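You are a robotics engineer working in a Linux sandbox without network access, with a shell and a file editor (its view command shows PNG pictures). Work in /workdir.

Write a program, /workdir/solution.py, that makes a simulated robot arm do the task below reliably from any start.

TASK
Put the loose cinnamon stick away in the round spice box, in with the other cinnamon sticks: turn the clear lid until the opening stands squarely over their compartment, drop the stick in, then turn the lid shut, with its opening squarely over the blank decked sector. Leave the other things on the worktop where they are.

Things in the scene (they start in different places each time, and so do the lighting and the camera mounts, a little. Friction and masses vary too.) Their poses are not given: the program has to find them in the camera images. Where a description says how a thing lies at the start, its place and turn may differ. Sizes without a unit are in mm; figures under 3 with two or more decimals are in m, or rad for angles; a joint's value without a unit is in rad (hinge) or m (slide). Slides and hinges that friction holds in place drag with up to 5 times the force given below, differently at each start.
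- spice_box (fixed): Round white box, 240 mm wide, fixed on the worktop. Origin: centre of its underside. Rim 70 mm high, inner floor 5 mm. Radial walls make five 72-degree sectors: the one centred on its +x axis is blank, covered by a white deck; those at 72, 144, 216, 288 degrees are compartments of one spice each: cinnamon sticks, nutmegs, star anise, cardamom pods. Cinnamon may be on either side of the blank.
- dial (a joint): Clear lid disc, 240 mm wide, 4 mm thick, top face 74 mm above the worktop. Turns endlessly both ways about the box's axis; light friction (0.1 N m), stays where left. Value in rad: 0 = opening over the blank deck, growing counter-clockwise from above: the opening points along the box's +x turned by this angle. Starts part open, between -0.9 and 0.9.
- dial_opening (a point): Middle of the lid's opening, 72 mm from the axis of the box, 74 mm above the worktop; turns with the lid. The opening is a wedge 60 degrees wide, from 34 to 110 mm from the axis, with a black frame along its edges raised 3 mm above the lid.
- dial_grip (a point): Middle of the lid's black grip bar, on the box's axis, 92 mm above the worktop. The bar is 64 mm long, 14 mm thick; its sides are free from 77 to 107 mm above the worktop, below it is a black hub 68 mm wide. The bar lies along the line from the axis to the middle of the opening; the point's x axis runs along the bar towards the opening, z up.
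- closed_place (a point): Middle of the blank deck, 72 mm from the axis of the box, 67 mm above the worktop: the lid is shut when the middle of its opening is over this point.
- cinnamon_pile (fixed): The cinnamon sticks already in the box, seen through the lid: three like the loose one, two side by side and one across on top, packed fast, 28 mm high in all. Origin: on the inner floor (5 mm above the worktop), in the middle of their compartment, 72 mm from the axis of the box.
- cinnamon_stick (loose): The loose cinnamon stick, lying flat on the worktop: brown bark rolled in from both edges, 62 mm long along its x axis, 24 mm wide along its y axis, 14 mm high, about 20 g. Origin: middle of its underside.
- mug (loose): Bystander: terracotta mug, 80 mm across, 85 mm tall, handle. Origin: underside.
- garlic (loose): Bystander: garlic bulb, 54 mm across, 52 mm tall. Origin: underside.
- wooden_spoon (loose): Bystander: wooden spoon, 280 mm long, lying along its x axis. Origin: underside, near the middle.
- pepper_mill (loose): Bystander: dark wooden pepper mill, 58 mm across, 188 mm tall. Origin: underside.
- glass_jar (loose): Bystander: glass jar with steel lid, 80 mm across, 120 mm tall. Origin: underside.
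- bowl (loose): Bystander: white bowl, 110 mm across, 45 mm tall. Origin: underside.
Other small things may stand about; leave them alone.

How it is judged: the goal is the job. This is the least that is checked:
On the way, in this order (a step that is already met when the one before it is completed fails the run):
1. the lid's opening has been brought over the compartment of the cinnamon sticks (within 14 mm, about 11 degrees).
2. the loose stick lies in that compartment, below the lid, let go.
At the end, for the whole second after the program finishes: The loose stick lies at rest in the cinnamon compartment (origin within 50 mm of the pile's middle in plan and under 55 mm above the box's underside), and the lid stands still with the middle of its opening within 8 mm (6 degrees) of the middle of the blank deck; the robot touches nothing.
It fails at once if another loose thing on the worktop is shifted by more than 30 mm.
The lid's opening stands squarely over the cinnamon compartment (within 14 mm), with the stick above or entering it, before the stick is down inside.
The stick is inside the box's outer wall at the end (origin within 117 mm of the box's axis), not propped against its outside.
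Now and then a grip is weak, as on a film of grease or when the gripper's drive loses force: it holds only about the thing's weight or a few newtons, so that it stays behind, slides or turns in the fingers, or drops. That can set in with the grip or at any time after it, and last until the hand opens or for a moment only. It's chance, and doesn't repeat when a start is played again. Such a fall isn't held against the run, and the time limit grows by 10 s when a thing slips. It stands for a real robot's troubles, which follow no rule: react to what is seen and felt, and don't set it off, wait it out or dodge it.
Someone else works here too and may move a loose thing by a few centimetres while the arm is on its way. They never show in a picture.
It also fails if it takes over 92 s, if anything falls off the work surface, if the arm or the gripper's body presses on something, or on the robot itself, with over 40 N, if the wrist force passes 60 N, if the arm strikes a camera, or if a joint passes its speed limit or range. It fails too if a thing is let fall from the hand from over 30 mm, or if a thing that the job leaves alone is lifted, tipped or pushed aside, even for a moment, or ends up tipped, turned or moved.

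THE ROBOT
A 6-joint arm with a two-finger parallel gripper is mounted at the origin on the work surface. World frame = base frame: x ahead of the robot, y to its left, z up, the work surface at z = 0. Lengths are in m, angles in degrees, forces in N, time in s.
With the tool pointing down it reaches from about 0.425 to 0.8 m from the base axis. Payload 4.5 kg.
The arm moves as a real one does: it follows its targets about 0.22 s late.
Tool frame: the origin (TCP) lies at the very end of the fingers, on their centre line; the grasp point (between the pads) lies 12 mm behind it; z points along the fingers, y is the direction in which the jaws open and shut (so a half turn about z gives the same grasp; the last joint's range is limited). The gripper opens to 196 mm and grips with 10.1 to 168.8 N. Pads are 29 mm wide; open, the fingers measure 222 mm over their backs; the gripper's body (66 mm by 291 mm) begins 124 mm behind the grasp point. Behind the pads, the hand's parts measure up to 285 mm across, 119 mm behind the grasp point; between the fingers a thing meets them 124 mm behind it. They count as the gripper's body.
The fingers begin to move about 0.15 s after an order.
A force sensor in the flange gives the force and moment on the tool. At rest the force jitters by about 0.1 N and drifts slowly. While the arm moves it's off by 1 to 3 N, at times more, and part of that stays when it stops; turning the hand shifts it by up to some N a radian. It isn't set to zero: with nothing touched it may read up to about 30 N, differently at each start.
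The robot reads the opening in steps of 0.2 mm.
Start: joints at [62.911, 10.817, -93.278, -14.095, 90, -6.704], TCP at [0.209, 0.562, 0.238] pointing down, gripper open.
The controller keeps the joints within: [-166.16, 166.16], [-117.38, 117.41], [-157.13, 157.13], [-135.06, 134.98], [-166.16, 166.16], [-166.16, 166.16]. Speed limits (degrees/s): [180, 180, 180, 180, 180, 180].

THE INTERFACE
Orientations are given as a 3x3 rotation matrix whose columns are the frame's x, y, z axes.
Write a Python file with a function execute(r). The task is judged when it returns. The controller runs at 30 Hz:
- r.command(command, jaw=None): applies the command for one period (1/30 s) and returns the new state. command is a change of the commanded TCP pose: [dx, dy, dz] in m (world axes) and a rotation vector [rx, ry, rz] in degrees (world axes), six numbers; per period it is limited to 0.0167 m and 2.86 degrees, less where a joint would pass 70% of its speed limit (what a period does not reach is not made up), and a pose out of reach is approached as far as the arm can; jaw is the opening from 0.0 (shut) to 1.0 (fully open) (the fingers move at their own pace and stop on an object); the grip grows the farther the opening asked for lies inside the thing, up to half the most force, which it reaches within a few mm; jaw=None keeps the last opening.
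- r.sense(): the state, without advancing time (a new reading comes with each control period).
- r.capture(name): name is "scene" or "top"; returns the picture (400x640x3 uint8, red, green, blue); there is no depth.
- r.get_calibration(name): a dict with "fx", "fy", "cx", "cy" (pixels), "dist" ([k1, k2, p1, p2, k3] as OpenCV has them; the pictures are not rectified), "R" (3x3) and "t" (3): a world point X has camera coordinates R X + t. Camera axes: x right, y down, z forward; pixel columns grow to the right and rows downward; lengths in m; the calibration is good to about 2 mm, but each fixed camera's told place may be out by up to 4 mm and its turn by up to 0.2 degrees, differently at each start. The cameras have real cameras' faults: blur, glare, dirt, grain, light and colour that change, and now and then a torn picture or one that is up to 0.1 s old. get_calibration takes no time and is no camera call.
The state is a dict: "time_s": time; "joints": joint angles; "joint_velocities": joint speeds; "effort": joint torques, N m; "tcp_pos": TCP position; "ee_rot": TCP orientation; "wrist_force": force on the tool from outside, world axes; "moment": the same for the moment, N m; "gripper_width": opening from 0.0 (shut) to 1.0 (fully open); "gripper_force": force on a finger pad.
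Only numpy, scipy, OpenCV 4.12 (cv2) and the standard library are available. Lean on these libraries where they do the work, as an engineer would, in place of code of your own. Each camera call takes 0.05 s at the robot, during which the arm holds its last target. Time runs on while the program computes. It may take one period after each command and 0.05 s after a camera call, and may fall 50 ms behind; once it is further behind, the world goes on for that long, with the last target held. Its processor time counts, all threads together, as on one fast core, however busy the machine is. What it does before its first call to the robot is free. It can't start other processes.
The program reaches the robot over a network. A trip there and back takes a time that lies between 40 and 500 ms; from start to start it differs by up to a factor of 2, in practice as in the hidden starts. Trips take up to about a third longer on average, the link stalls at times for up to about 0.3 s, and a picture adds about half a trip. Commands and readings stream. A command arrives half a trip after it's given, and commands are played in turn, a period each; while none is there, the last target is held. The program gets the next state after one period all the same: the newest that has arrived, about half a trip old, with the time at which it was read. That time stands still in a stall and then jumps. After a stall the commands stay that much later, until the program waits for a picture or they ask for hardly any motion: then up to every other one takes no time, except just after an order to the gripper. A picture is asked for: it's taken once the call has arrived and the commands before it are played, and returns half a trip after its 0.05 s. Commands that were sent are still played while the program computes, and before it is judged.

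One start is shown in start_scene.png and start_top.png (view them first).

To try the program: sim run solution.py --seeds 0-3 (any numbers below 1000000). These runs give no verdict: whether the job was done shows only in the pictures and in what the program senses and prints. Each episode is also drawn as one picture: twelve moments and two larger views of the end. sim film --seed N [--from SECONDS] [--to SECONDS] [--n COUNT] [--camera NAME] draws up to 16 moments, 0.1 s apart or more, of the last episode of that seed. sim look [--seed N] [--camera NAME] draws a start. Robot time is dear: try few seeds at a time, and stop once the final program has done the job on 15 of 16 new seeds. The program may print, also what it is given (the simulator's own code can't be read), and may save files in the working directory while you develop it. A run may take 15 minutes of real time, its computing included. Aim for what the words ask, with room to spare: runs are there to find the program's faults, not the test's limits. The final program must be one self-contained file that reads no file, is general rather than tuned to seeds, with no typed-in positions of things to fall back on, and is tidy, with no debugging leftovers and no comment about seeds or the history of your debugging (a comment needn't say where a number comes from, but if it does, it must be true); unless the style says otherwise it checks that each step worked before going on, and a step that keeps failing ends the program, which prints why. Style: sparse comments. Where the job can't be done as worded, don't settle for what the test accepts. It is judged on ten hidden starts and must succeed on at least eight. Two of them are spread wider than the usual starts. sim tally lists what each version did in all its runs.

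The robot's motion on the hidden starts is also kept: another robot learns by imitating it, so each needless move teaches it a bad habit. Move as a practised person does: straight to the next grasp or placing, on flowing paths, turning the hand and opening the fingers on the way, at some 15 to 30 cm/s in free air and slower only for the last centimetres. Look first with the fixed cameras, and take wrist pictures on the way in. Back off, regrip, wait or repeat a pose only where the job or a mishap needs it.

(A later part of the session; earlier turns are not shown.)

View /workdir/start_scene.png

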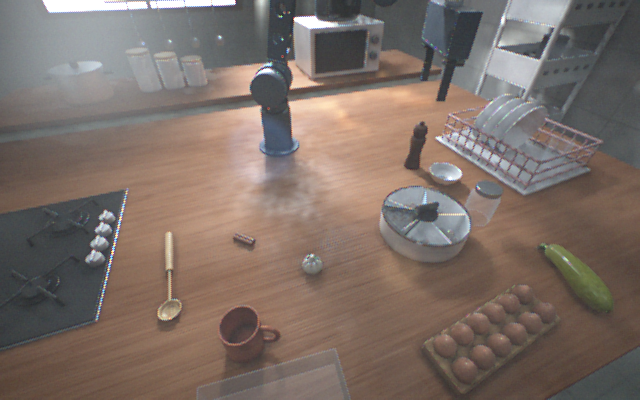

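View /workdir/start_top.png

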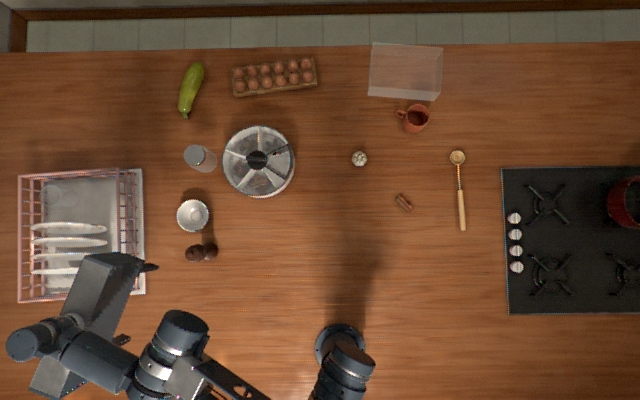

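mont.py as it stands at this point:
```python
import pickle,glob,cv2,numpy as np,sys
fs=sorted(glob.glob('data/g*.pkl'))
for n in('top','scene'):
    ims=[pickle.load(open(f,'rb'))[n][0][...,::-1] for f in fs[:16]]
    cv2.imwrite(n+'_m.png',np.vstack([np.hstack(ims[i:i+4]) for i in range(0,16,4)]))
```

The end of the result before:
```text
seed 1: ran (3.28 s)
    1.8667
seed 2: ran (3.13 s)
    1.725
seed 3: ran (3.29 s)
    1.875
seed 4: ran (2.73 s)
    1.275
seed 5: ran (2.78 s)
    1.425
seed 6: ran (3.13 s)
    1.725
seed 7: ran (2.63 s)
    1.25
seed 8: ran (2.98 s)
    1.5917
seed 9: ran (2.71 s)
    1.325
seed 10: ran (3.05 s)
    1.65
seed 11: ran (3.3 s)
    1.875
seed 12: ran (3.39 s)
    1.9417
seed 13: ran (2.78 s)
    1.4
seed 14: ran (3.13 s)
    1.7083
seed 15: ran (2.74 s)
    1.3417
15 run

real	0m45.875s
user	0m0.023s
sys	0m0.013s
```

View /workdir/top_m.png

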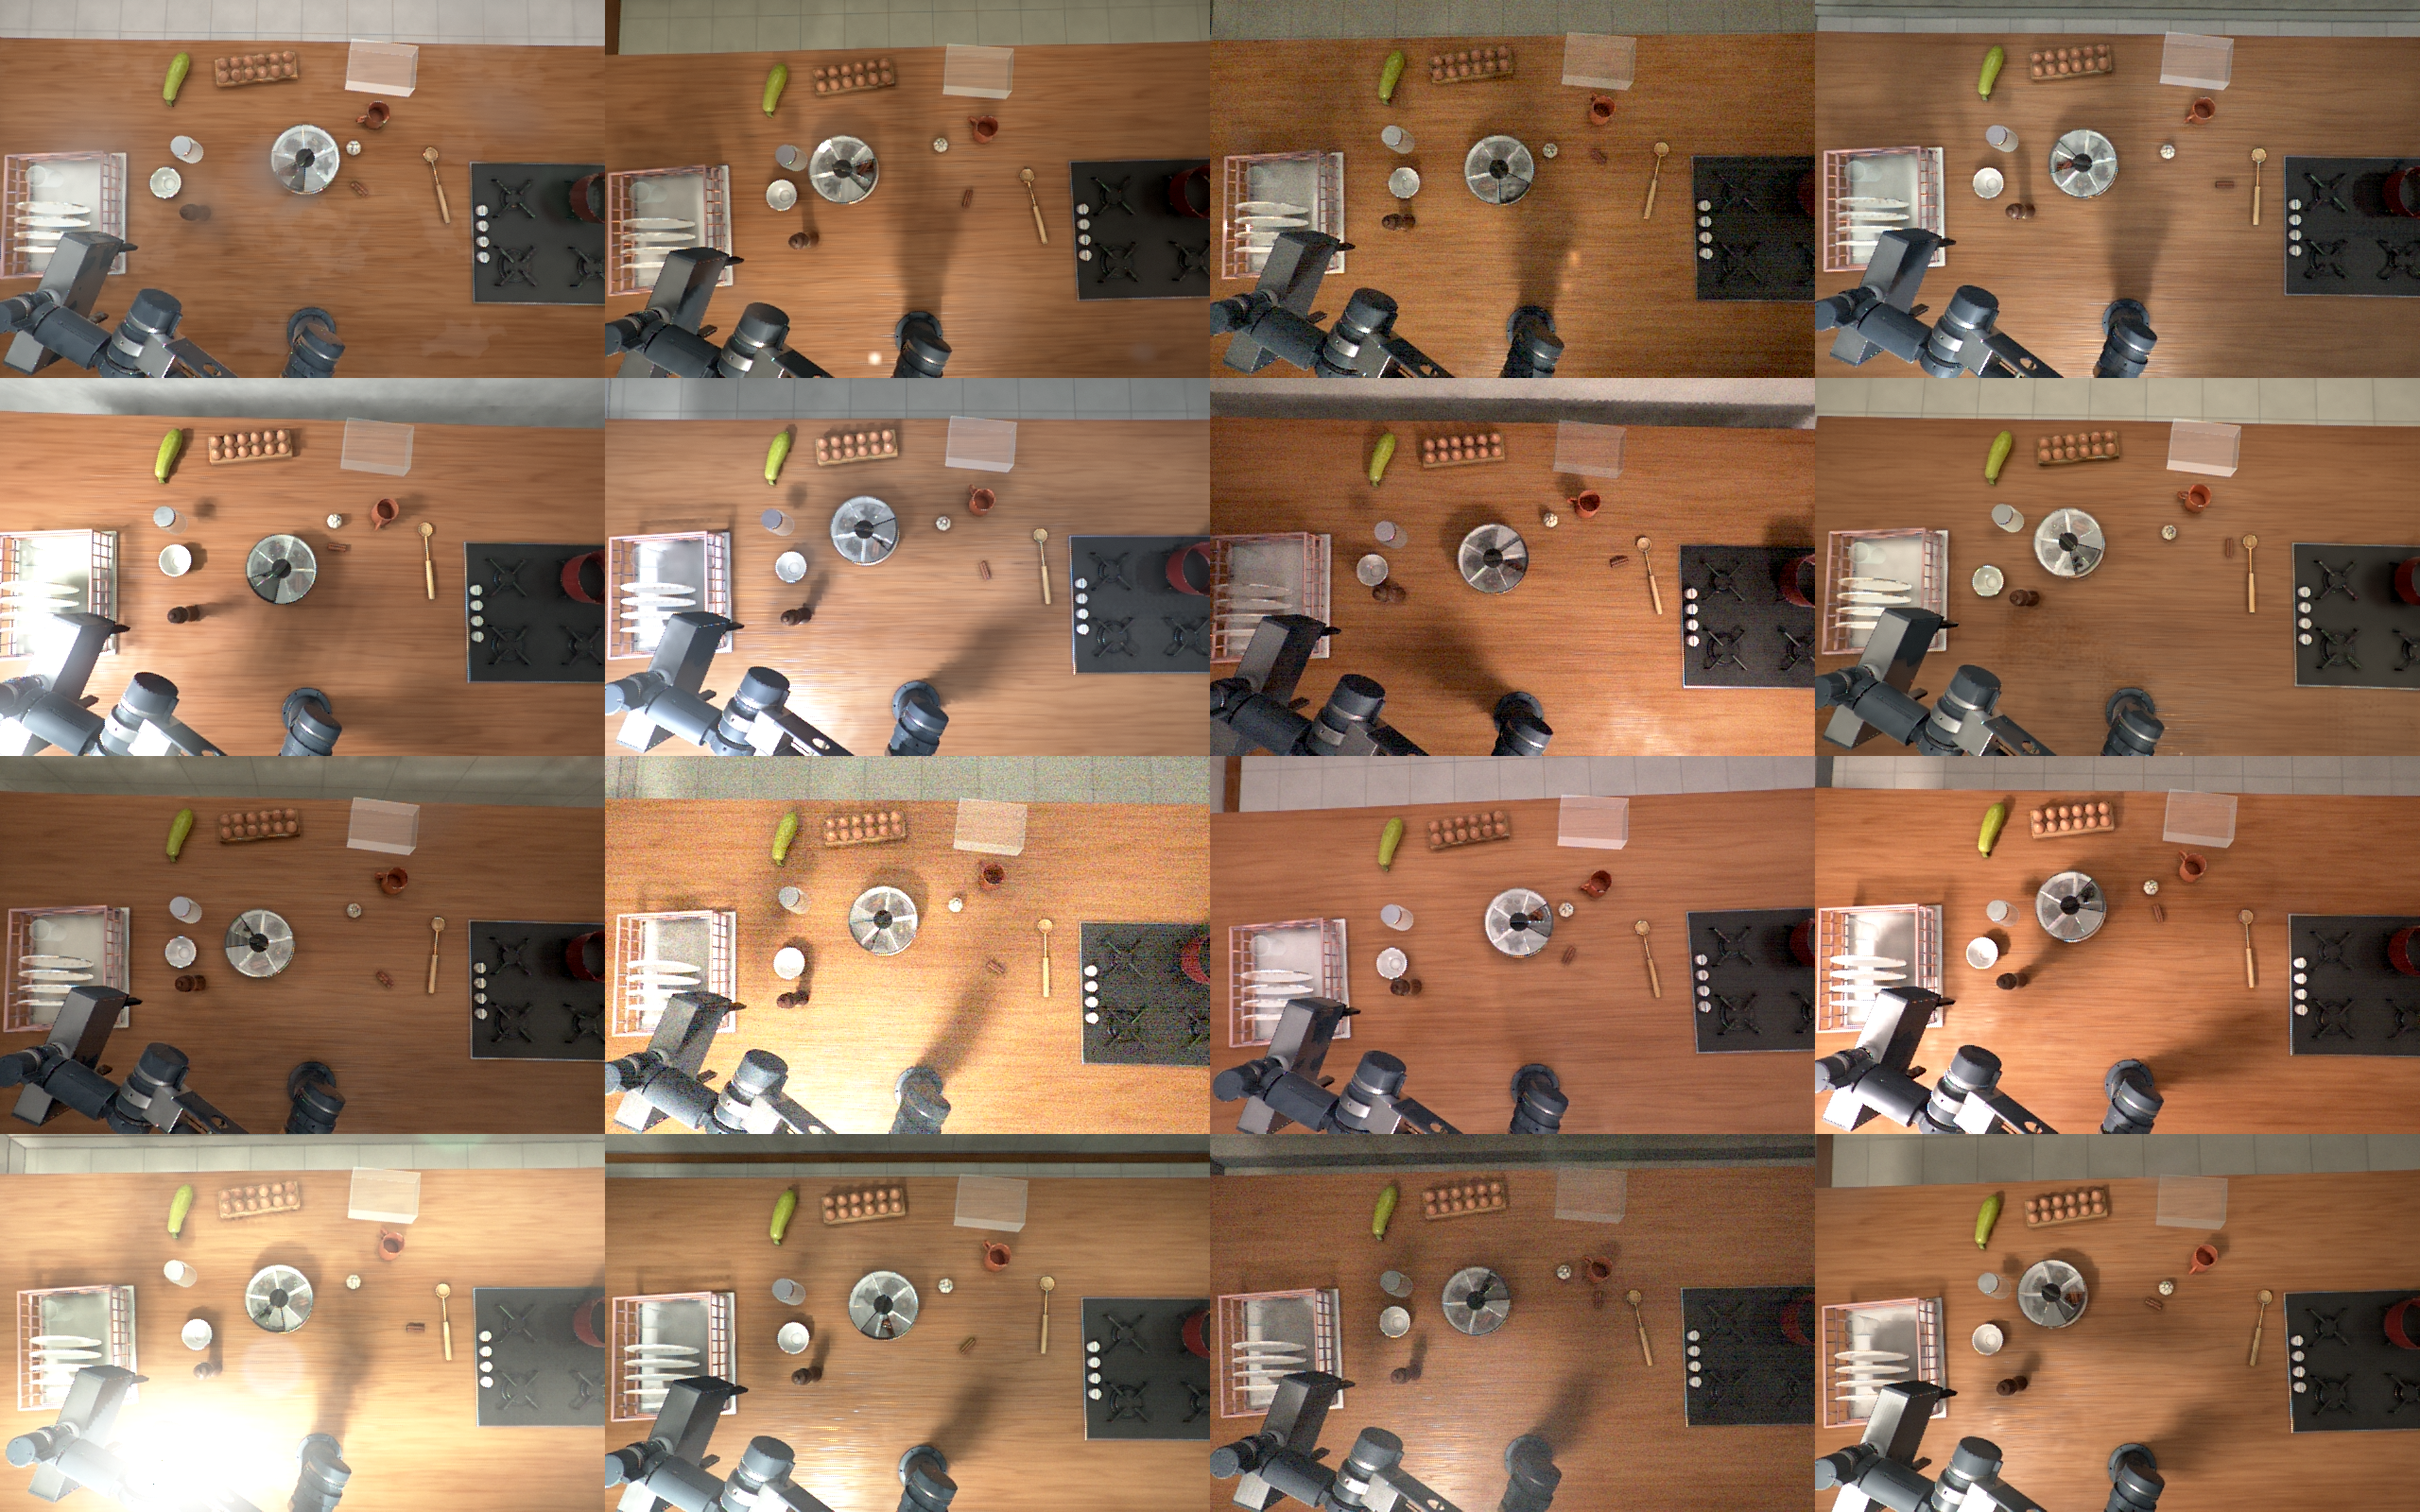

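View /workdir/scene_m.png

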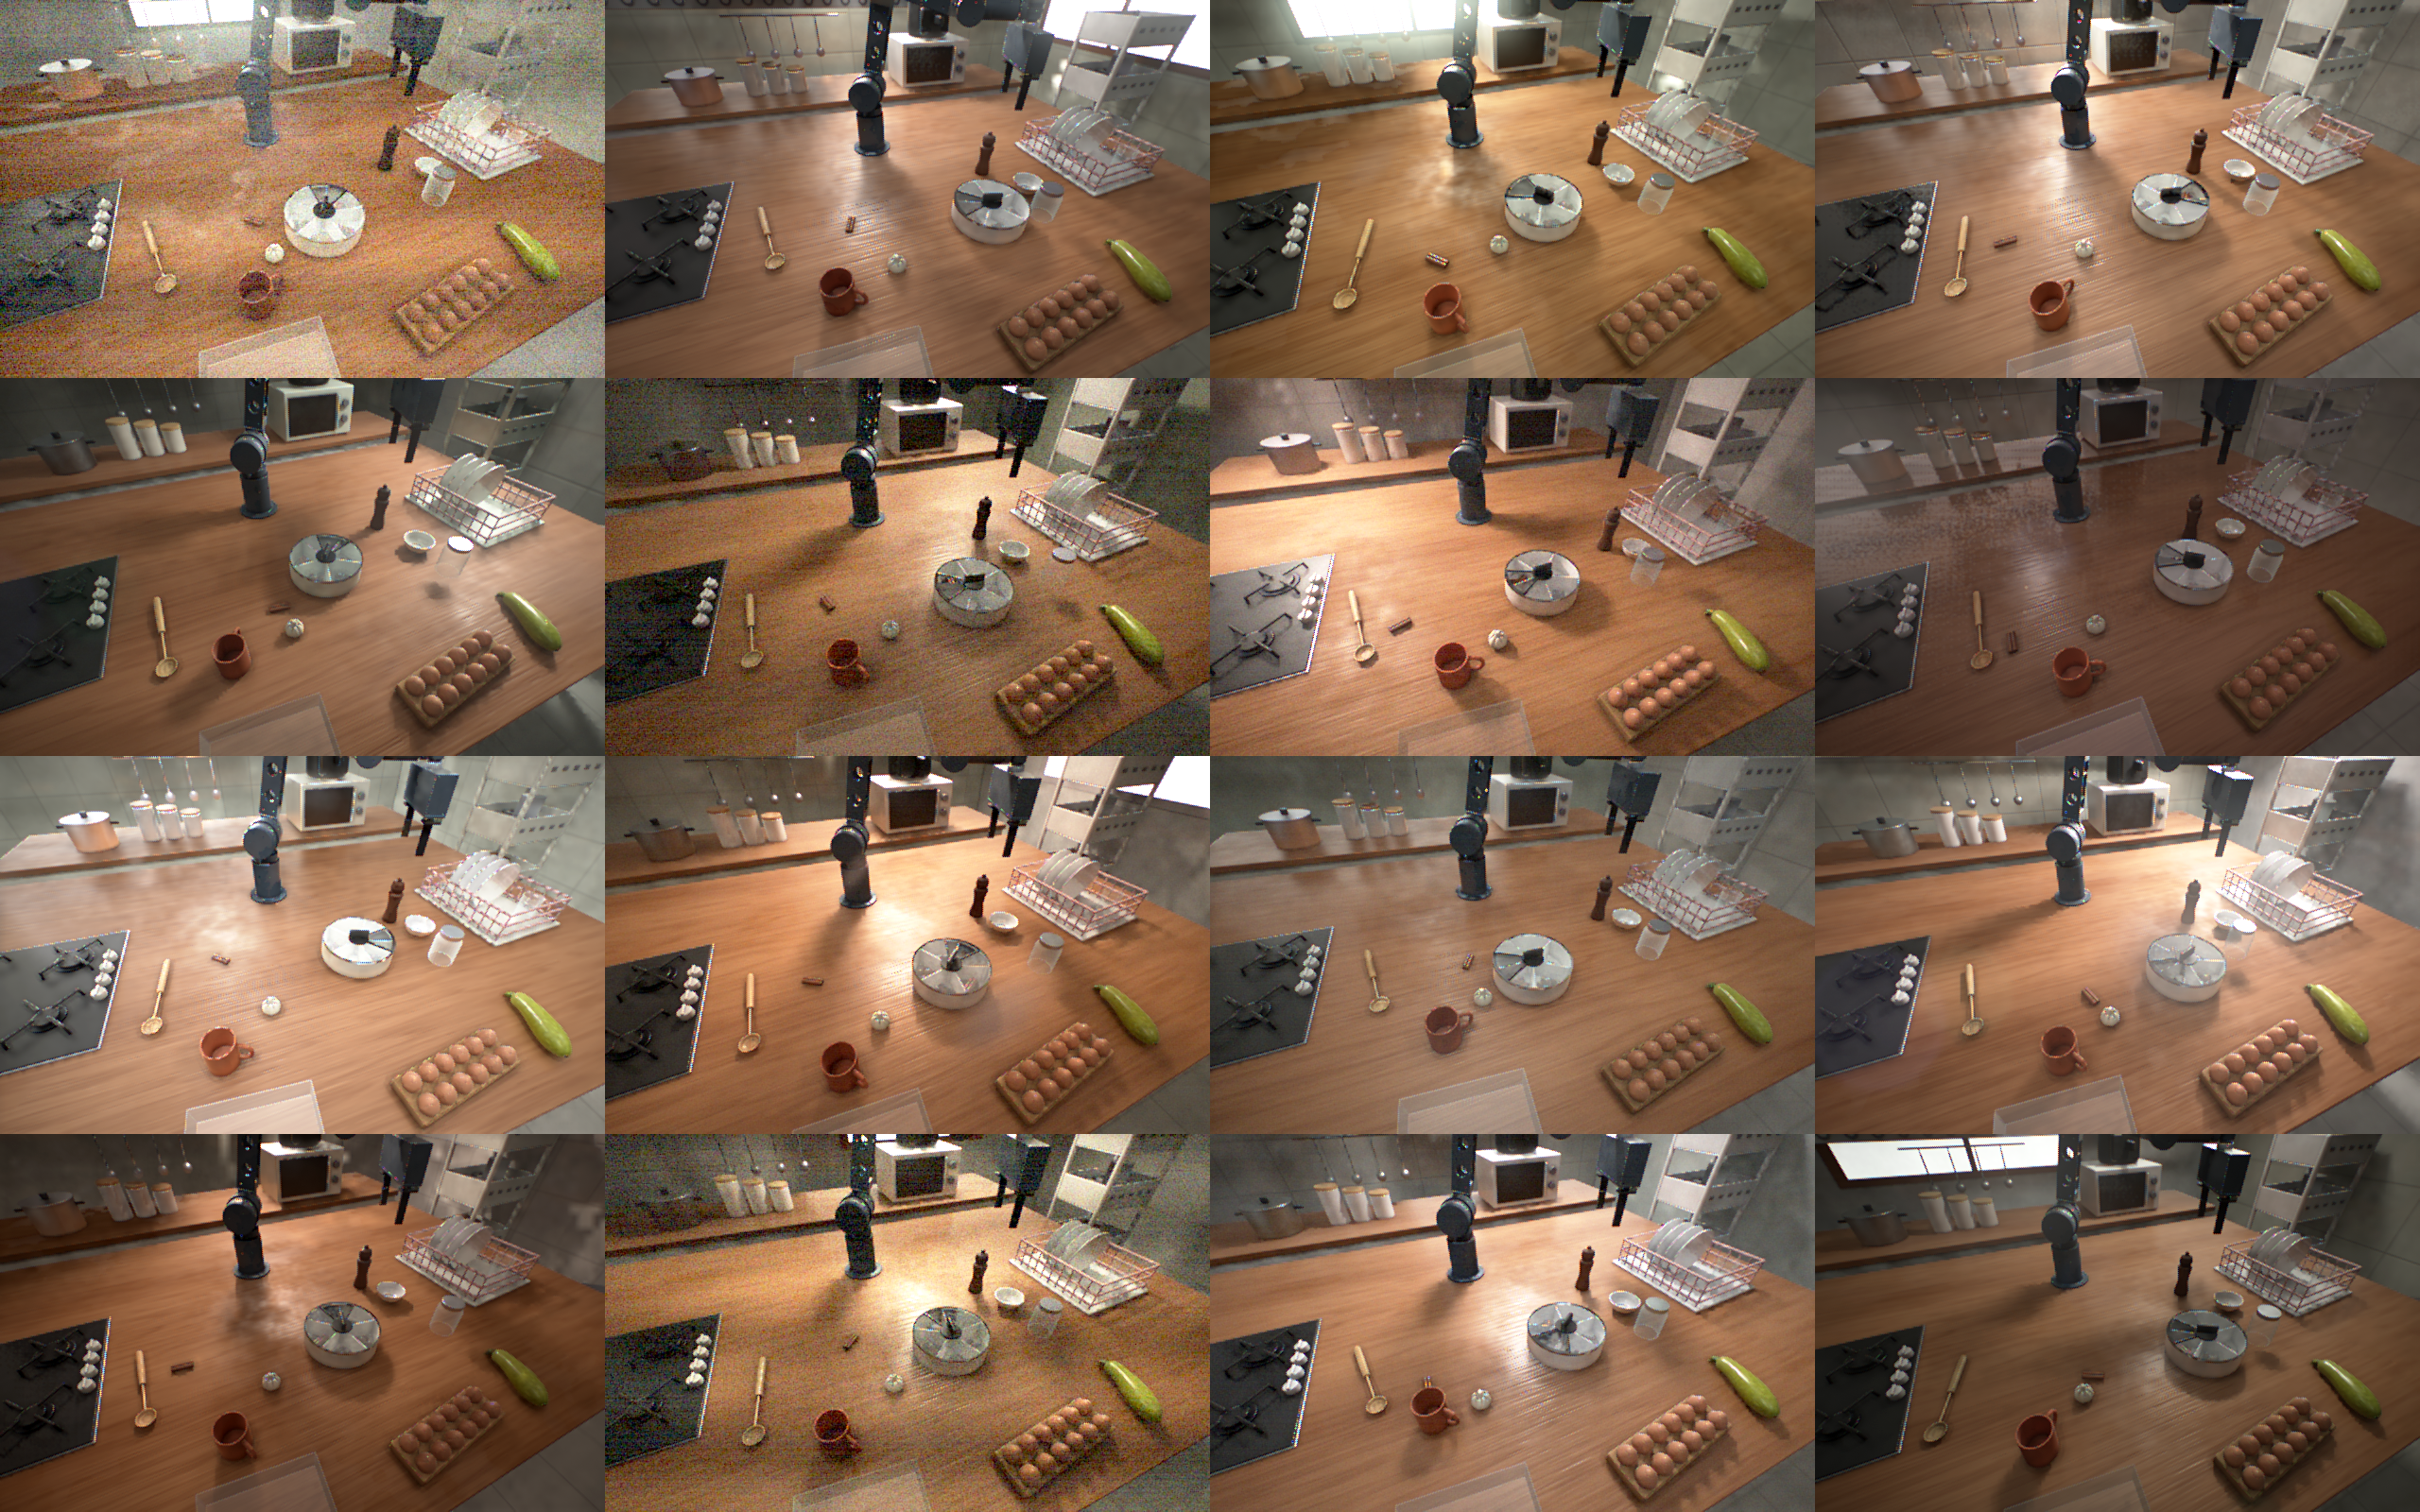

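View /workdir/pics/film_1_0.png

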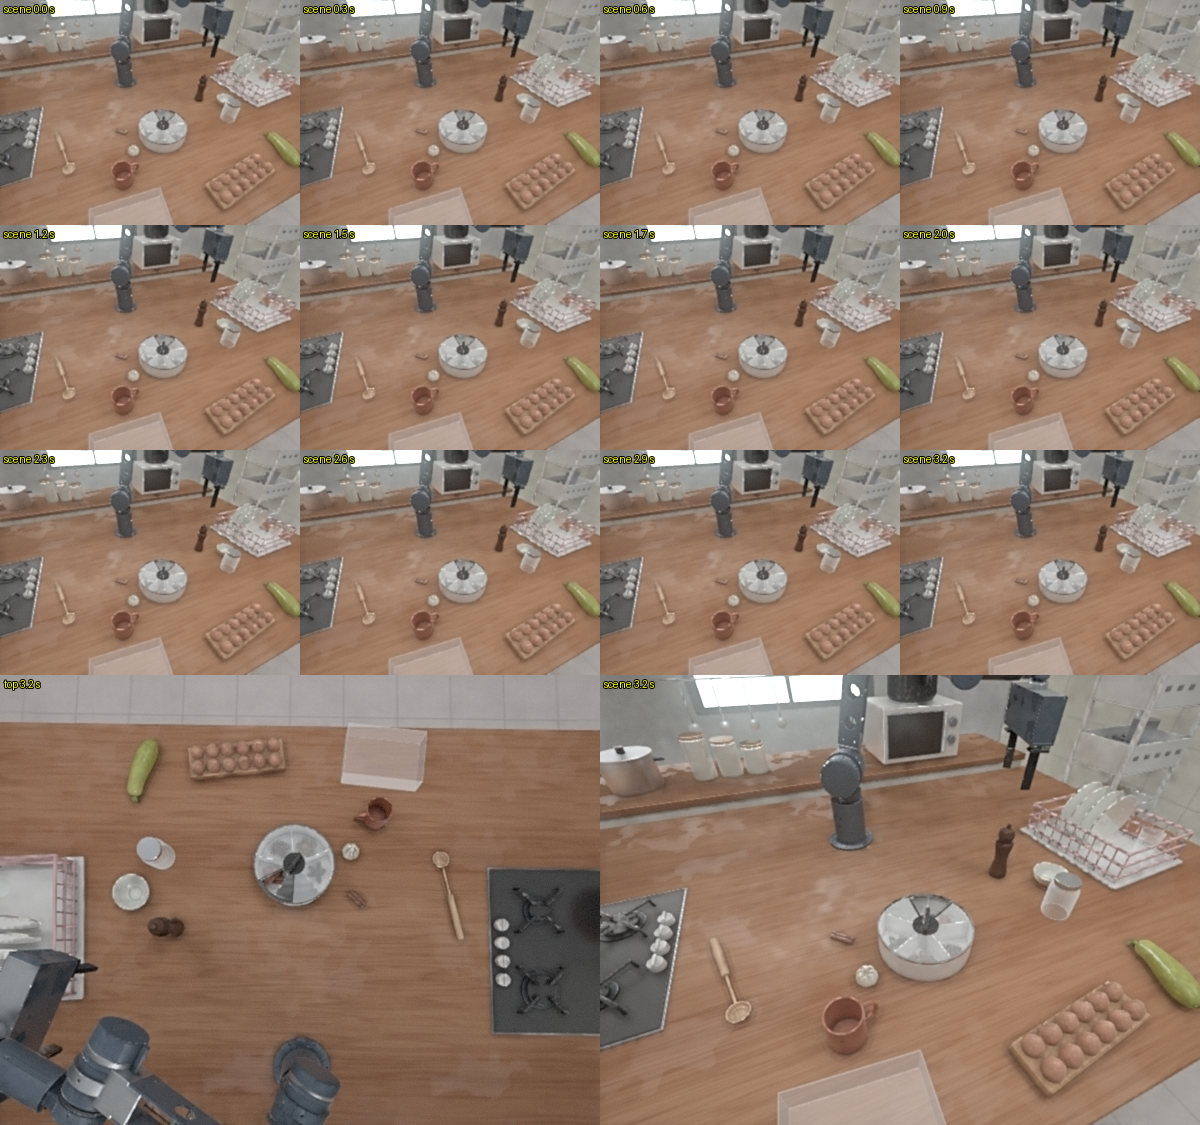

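```bash
cd /workdir; cat > lib.py <<'E'
import pickle,glob,cv2,numpy as np
def load(): return [pickle.load(open(f,'rb')) for f in sorted(glob.glob('data/g*.pkl'))]
def proj(c,P):
    P=np.asarray(P,float); X=P@c['R'].T+c['t']; x=X[...,0]/X[...,2]; y=X[...,1]/X[...,2]
    k1,k2,p1,p2,k3=c['dist']; r=x*x+y*y; f=1+r*(k1+r*(k2+r*k3))
    return np.stack([c['fx']*(x*f+2*p1*x*y+p2*(r+2*x*x))+c['cx'],c['fy']*(y*f+p1*(r+2*y*y)+2*p2*x*y)+c['cy']],-1).astype(np.float32)
def rect(c,im,ctr,half,res,z,interp=cv2.INTER_CUBIC):
    n=int(round(half/res)); g=np.arange(-n,n+1)*res
    X,Y=np.meshgrid(ctr[0]-g,ctr[1]-g,indexing='ij')
    return cv2.remap(im,proj(c,np.stack([X,Y,X*0+z],-1)),None,interp)
def rough(c,im):
    g=rect(c,im,(.58,.05),.4,.004,.074).min(2)
    g=np.log(np.maximum(g,0)+10)
    y,x=np.mgrid[-36:37,-36:37]*.004; r=np.hypot(x,y)
    T=np.where(r<.034,0,np.where(r<.12,1,.3)).astype(np.float32)
    m=cv2.matchTemplate(g,T,cv2.TM_CCOEFF_NORMED); _,v,_,l=cv2.minMaxLoc(m)
    return np.array([.58+.4-(l[1]+36)*.004,.05+.4-(l[0]+36)*.004]),v
E
cat > v1.py <<'E'
from lib import *
D=load(); o={'top':[],'scene':[]}
for i,d in enumerate(D):
    ims={n:np.mean(d[n],0).astype(np.float32) for n in o}
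    c,v=rough(d['cal']['top'],ims['top']); print(i,c,v, [(-d['cal'][n]['R'].T@d['cal'][n]['t']).round(3) for n in o])
    for n in o:
        a=rect(d['cal'][n],ims[n],c,.14,.0007,.074); a=a/np.percentile(a,98)*240
        a=np.clip(a,0,255).astype(np.uint8)[...,::-1].copy(); cv2.putText(a,str(i),(5,25),0,.8,(0,255,0),2); o[n].append(a)
for n in o: cv2.imwrite(n+'_m.png',np.vstack([np.hstack(o[n][i:i+4]) for i in range(0,16,4)]))
E
python3 v1.py
```

View /workdir/top_m.png

View /workdir/scene_m.png

```text
0 [0.604 0.03 ] 0.8263187408447266 [array([0.394, 0.01 , 1.232]), array([ 1.096, -0.244,  0.639])]
1 [0.592 0.25 ] 0.6541586518287659 [array([4.12e-01, 1.00e-03, 1.24e+00]), array([ 1.109, -0.228,  0.629])]
2 [0.556 0.11 ] 0.7866519689559937 [array([0.392, 0.003, 1.214]), array([ 1.069, -0.219,  0.636])]
3 [0.568 0.158] 0.8058496117591858 [array([ 4.210e-01, -1.000e-03,  1.248e+00]), array([ 1.086, -0.22 ,  0.636])]
4 [0.496 0.098] 0.652309238910675 [array([0.396, 0.03 , 1.215]), array([ 1.079, -0.223,  0.642])]
5 [0.624 0.178] 0.7010000348091125 [array([0.398, 0.01 , 1.247]), array([ 1.107, -0.224,  0.637])]
6 [0.544 0.098] 0.6502525210380554 [array([0.391, 0.014, 1.212]), array([ 1.098, -0.217,  0.645])]
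7 [0.58  0.226] 0.8243582248687744 [array([0.381, 0.011, 1.223]), array([ 1.072, -0.239,  0.616])]
8 [0.5  0.19] 0.857863187789917 [array([0.395, 0.025, 1.248]), array([ 1.094, -0.206,  0.635])]
9 [0.6   0.134] 0.7489145398139954 [array([0.408, 0.004, 1.231]), array([ 1.068, -0.225,  0.644])]
10 [0.58  0.042] 0.7786380052566528 [array([0.391, 0.004, 1.236]), array([ 1.107, -0.232,  0.617])]
11 [0.62  0.214] 0.7151426672935486 [array([0.404, 0.024, 1.221]), array([ 1.109, -0.215,  0.621])]
12 [0.564 0.138] 0.7377510070800781 [array([0.407, 0.012, 1.249]), array([ 1.078, -0.229,  0.649])]
13 [0.576 0.142] 0.6716467142105103 [array([0.424, 0.024, 1.223]), array([ 1.071, -0.207,  0.653])]
14 [0.572 0.178] 0.6275985836982727 [array([0.419, 0.02 , 1.243]), array([ 1.069, -0.213,  0.617])]
15 [0.624 0.266] 0.6706454157829285 [array([ 4.230e-01, -1.000e-03,  1.241e+00]), array([ 1.078, -0.233,  0.612])]
```

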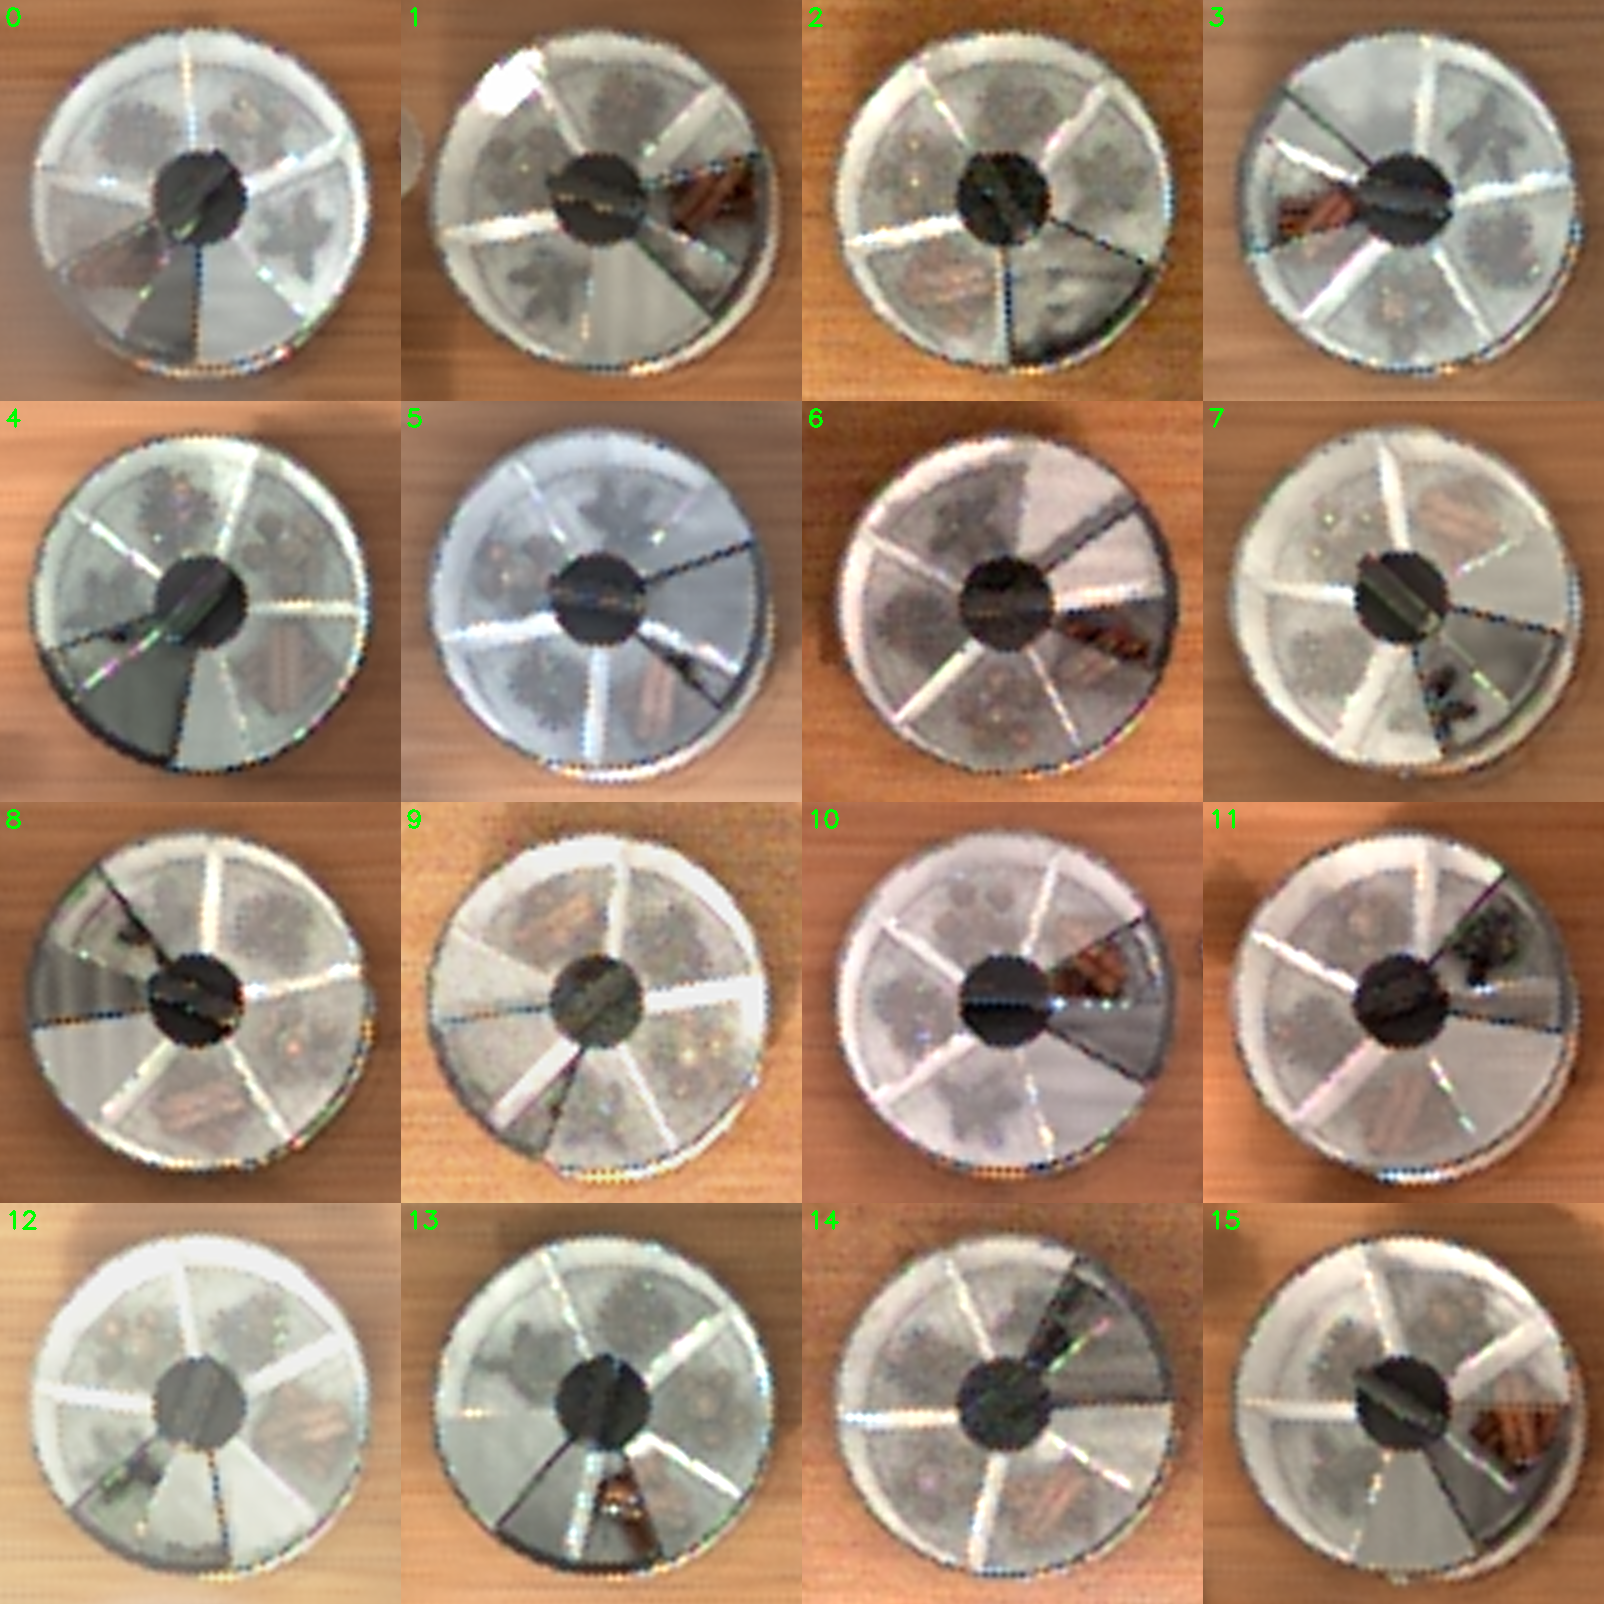

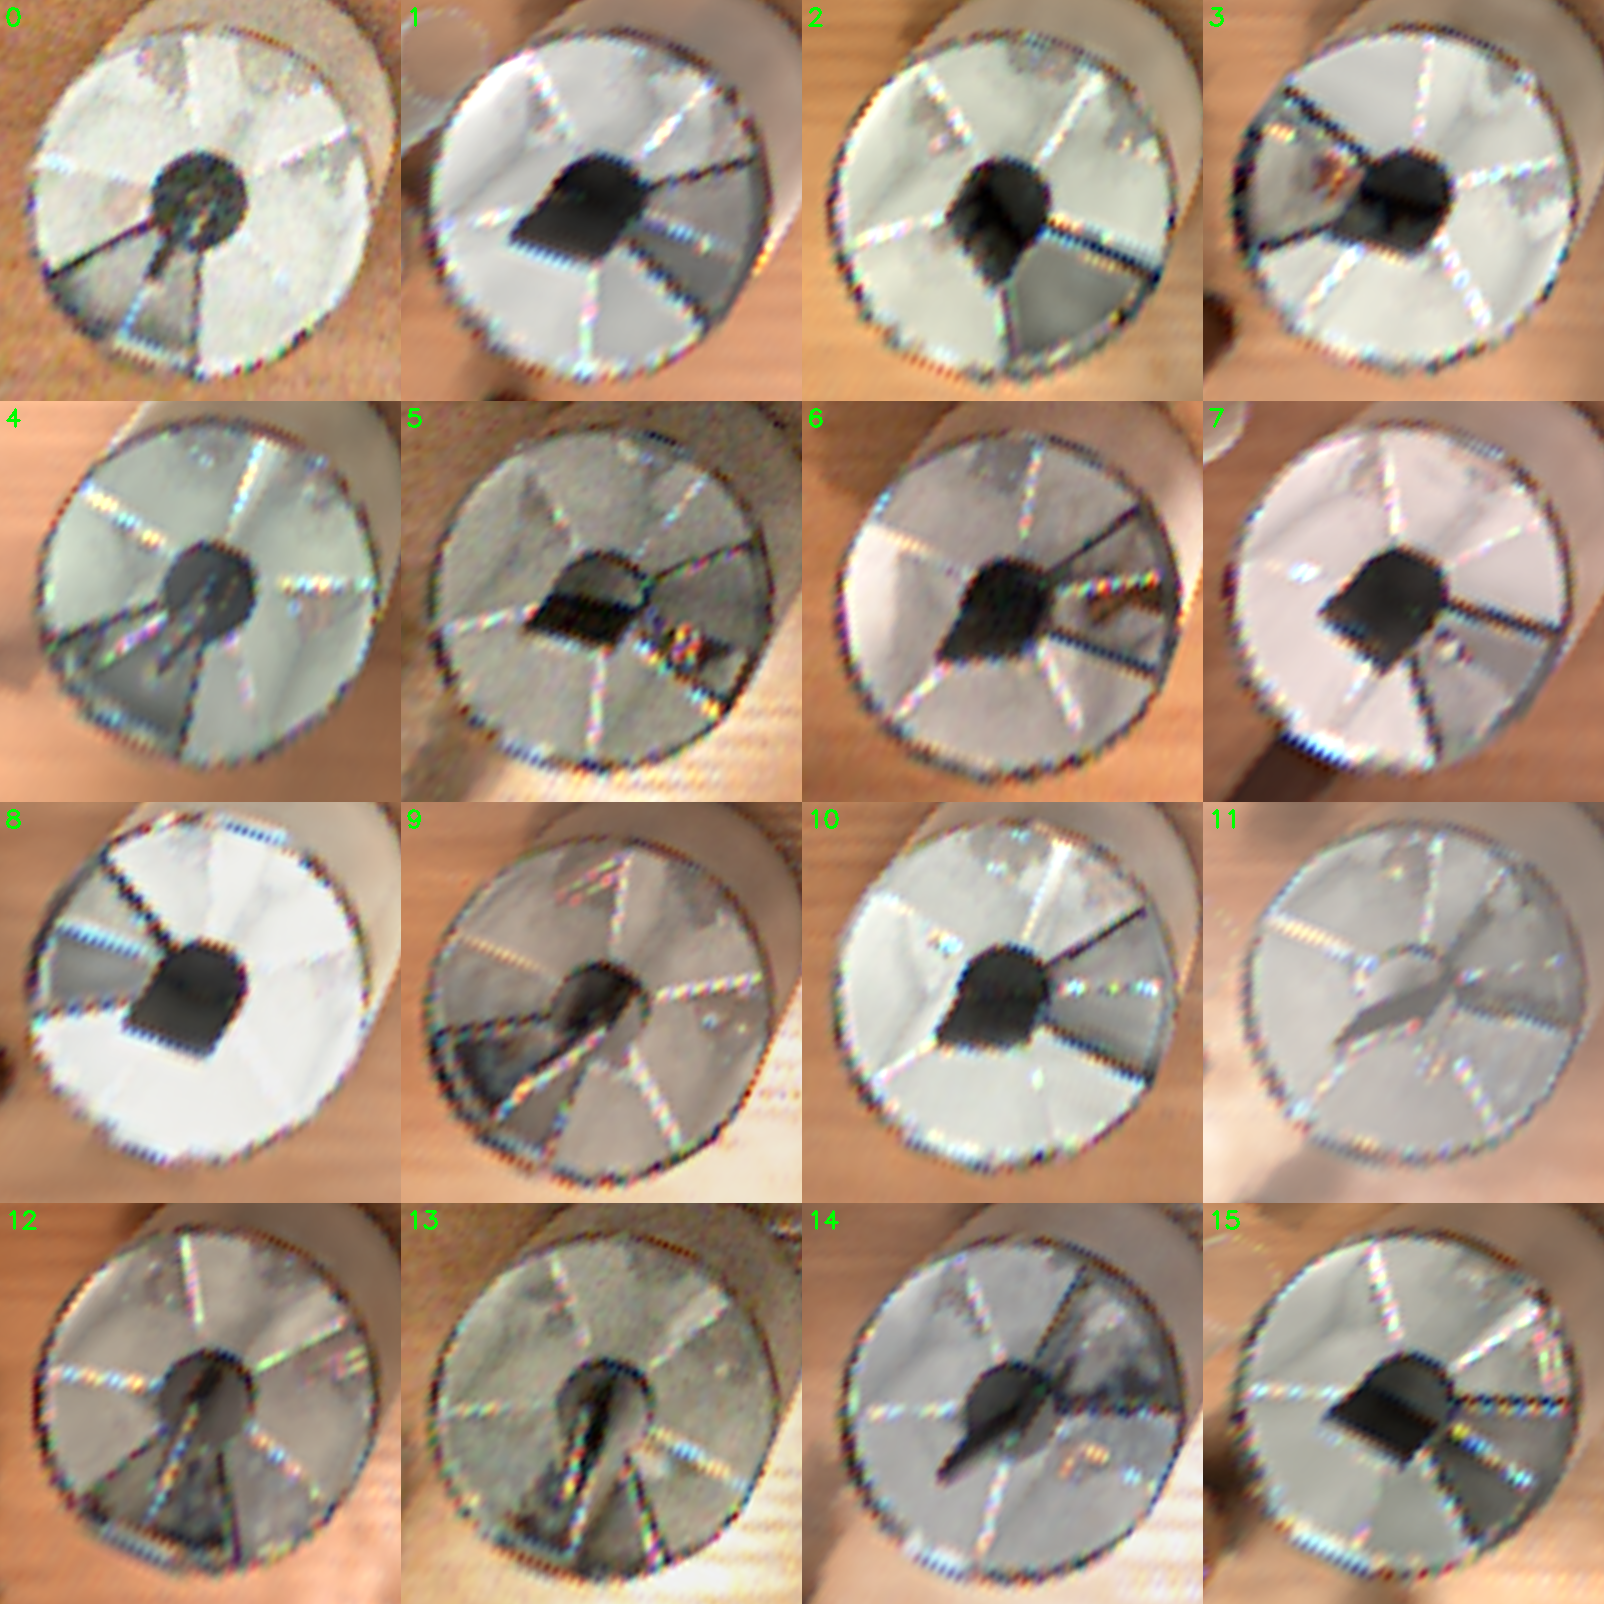

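```bash
cd /workdir; cat > vis.py <<'E'
import cv2
import numpy as np
from scipy.ndimage import gaussian_filter1d, map_coordinates
from scipy.optimize import least_squares

BOX_R, HUB_R, POCKET_R = 0.120, 0.034, 0.072
WALL_Z, LID_Z, FRAME_Z = 0.070, 0.074, 0.077
SECTOR = 72.0
ANGLES = np.arange(0.0, 360.0, 0.5)


def unit(deg):
    a = np.radians(deg)
    return np.stack([np.cos(a), np.sin(a)], -1)


def wrap(deg, period=360.0):
    return (deg + period / 2) % period - period / 2


class View:
    def __init__(self, cal, frames):
        self.cal = cal
        self.eye = -cal["R"].T @ cal["t"]
        stack = np.array(frames, np.float32)
        self.rgb = np.median(stack, 0) if len(frames) > 2 else stack.mean(0)
        self.grey = self.rgb @ np.float32([0.25, 0.5, 0.25])

    def pixels(self, xy, z):
        c = self.cal
        p = xy @ c["R"][:, :2].T + z * c["R"][:, 2] + c["t"]
        x, y = p[..., 0] / p[..., 2], p[..., 1] / p[..., 2]
        k1, k2, p1, p2, k3 = c["dist"]
        q = x * x + y * y
        f = 1 + q * (k1 + q * (k2 + q * k3))
        u = c["fx"] * (x * f + 2 * p1 * x * y + p2 * (q + 2 * x * x)) + c["cx"]
        v = c["fy"] * (y * f + p1 * (q + 2 * y * y) + 2 * p2 * x * y) + c["cy"]
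        return u.astype(np.float32), v.astype(np.float32)

    def sample(self, xy, z, image=None):
        image = self.grey if image is None else image
        return cv2.remap(image, *self.pixels(xy, z), cv2.INTER_LINEAR, borderMode=cv2.BORDER_REPLICATE)


def grid(centre, half, step):
    ax = [c + np.arange(-round(h / step), round(h / step) + 1) * step for c, h in zip(centre, np.broadcast_to(half, 2))]
    return np.stack(np.meshgrid(*ax, indexing="ij"), -1)


def rough_box(top):
    xy = grid((0.58, 0.0), (0.38, 0.55), 0.004)
    white = np.log(top.sample(xy, LID_Z, top.rgb).min(2) + 10)
    rad = np.linalg.norm(grid((0, 0), 0.144, 0.004), axis=-1)
    pattern = np.select([rad < HUB_R, rad < BOX_R], [0.0, 1.0], 0.3).astype(np.float32)
    match = cv2.matchTemplate(white, pattern, cv2.TM_CCOEFF_NORMED)
    i, j = np.unravel_index(match.argmax(), match.shape)
    return xy[i + len(rad) // 2, j + len(rad) // 2], match[i, j]


def fit_circle(view, centre, radius, z, span, kind):
    rays = unit(np.arange(0, 360, 4.0))
    for reach in span:
        rad = radius + np.arange(-reach - 0.006, reach + 0.0061, 0.0005)
        prof = gaussian_filter1d(view.sample(centre + rays[:, None] * rad[:, None], z), 1.0, axis=0, mode="wrap")
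        if kind == "edge":
            resp = gaussian_filter1d(prof, 3, axis=1, order=1)
        else:
            resp = gaussian_filter1d(prof, 4, axis=1, order=2)
        found = rad[12:-12][resp[:, 12:-12].argmax(1)]
        pts = centre + rays * found[:, None]
        fit = least_squares(lambda p: np.linalg.norm(pts - p[:2], axis=1) - p[2], [*centre, radius], loss="cauchy", f_scale=0.0007)
        centre = fit.x[:2]
    return centre, fit.x[2], np.mean(np.abs(fit.fun) < 0.0015)


def spokes(view, centre, z, side):
    along, across = unit(ANGLES)[:, None], unit(ANGLES + 90)[:, None]
    line = centre + along * np.arange(0.046, 0.106, 0.002)[:, None]
    return [np.log(view.sample(line + across * d, z) + 15) for d in (-side, 0, side)]


def wall_score(view, centre):
    a, b, c = spokes(view, centre, WALL_Z, 0.005)
    ridge = np.clip(b - (a + c) / 2, -0.1, 0.15).mean(1)
    return ridge.reshape(5, -1).mean(0)


def lid_score(view, centre):
    a, b, c = spokes(view, centre, FRAME_Z - 0.001, 0.005)
    first = np.clip(0.7 * a + 0.3 * c - b, -0.1, 0.4).mean(1)
    second = np.clip(0.3 * a + 0.7 * c - b, -0.1, 0.4).mean(1)
    return gaussian_filter1d(np.roll(first, 61) + np.roll(second, -61), 1.5, mode="wrap")
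E
cat > v2.py <<'E'
from lib import load
from vis import *
np.set_printoptions(precision=1,suppress=True,linewidth=200)
for i,d in enumerate(load()):
    T,S=[View(d['cal'][n],d[n][:3]) for n in('top','scene')]
    c,v=rough_box(T)
    h,hr,hq=fit_circle(T,c,HUB_R,FRAME_Z,(.008,.004),'edge')
    t,tr,tq=fit_circle(T,h,BOX_R,LID_Z,(.005,.004),'ridge')
    s,sr,sq=fit_circle(S,h,BOX_R,LID_Z,(.014,.008,.004),'ridge')
    w=[wall_score(T,h),wall_score(S,s)];l=[lid_score(T,h),lid_score(S,s)]
    print(i,'hub r%.1f q%.2f'%(hr*1e3,hq),'rimT',(t-h)*1e3,'r%.1f q%.2f'%(tr*1e3,tq),'rimS',(s-h)*1e3,'r%.1f q%.2f'%(sr*1e3,sq),'wall',[(float(ANGLES[x.argmax()]),round(float(x.max()),2)) for x in w],'lid',[(float(ANGLES[x.argmax()]),round(float(x.max()),2)) for x in l])
E
python3 v2.py
```

```text
0 hub r33.1 q0.89 rimT [1.3 0.3] r119.4 q0.63 rimS [-0.8 -1.4] r121.1 q0.61 wall [(5.5, 0.08), (37.0, 0.04)] lid [(147.0, 0.38), (146.0, 0.58)]
1 hub r33.1 q0.81 rimT [1.3 1.7] r118.8 q0.67 rimS [-4.   3.1] r120.8 q0.56 wall [(29.0, 0.11), (29.0, 0.05)] lid [(255.5, 0.38), (257.5, 0.57)]
2 hub r33.0 q0.84 rimT [1.3 0.2] r119.4 q0.81 rimS [-3.5  0.7] r119.0 q0.72 wall [(33.5, 0.11), (32.5, 0.09)] lid [(214.5, 0.59), (216.0, 0.4)]
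3 hub r32.9 q0.82 rimT [0.7 0.2] r119.7 q0.77 rimS [ 2.1 -0.5] r118.4 q0.68 wall [(65.5, 0.09), (65.5, 0.08)] lid [(77.0, 0.49), (77.0, 0.54)]
4 hub r32.8 q0.91 rimT [ 0.6 -1. ] r119.0 q0.86 rimS [ 7.6 -5.9] r118.7 q0.79 wall [(53.5, 0.13), (53.0, 0.08)] lid [(138.5, 0.62), (139.0, 0.26)]
5 hub r33.0 q0.91 rimT [2.9 2. ] r119.7 q0.68 rimS [ 2.2 -0.6] r118.8 q0.73 wall [(30.5, 0.1), (31.0, 0.09)] lid [(260.0, 0.64), (261.0, 0.45)]
6 hub r33.1 q1.00 rimT [1.5 1.3] r119.1 q0.84 rimS [-0.6 -1.2] r119.2 q0.80 wall [(63.0, 0.12), (63.0, 0.1)] lid [(278.0, 0.43), (276.5, 0.64)]
7 hub r32.8 q0.87 rimT [3.  2.2] r120.5 q0.64 rimS [3.7 1.7] r118.8 q0.47 wall [(9.5, 0.08), (9.0, 0.04)] lid [(226.5, 0.52), (226.0, 0.53)]
8 hub r32.9 q0.84 rimT [-0.3  0.6] r119.5 q0.82 rimS [5.6 0.6] r119.2 q0.59 wall [(67.5, 0.09), (32.5, 0.04)] lid [(68.0, 0.73), (63.5, 0.37)]
9 hub r32.8 q1.00 rimT [ 1.9 -1.7] r118.9 q0.90 rimS [-4.7 -1.6] r119.8 q0.92 wall [(64.0, 0.11), (63.5, 0.1)] lid [(128.5, 0.33), (101.5, 0.33)]
10 hub r32.7 q0.96 rimT [1.8 3.6] r119.3 q0.69 rimS [6.  0.9] r120.3 q0.56 wall [(53.5, 0.08), (53.0, 0.06)] lid [(270.5, 0.52), (270.5, 0.62)]
11 hub r33.0 q0.96 rimT [0.5 1. ] r118.9 q0.63 rimS [ 7.6 -8.7] r118.0 q0.80 wall [(64.5, 0.12), (64.5, 0.07)] lid [(291.0, 0.58), (290.5, 0.22)]
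12 hub r33.1 q0.94 rimT [ 3.  -0.2] r119.5 q0.97 rimS [ 5.  -4.9] r118.7 q0.82 wall [(10.0, 0.1), (10.0, 0.12)] lid [(160.5, 0.31), (161.0, 0.28)]
13 hub r33.1 q0.96 rimT [1.7 0.3] r119.1 q0.80 rimS [-0.  -1.6] r119.2 q0.70 wall [(21.0, 0.12), (21.5, 0.12)] lid [(169.5, 0.58), (132.5, 0.36)]
14 hub r33.3 q0.91 rimT [1.2 0.8] r119.9 q0.79 rimS [-2.3 -5.6] r118.4 q0.88 wall [(22.0, 0.13), (22.0, 0.08)] lid [(303.0, 0.51), (302.5, 0.49)]
15 hub r33.3 q0.89 rimT [0.5 1.3] r119.1 q0.79 rimS [ 1.5 -0.9] r118.5 q0.54 wall [(16.5, 0.11), (16.0, 0.08)] lid [(238.0, 0.35), (241.5, 0.45)]
```

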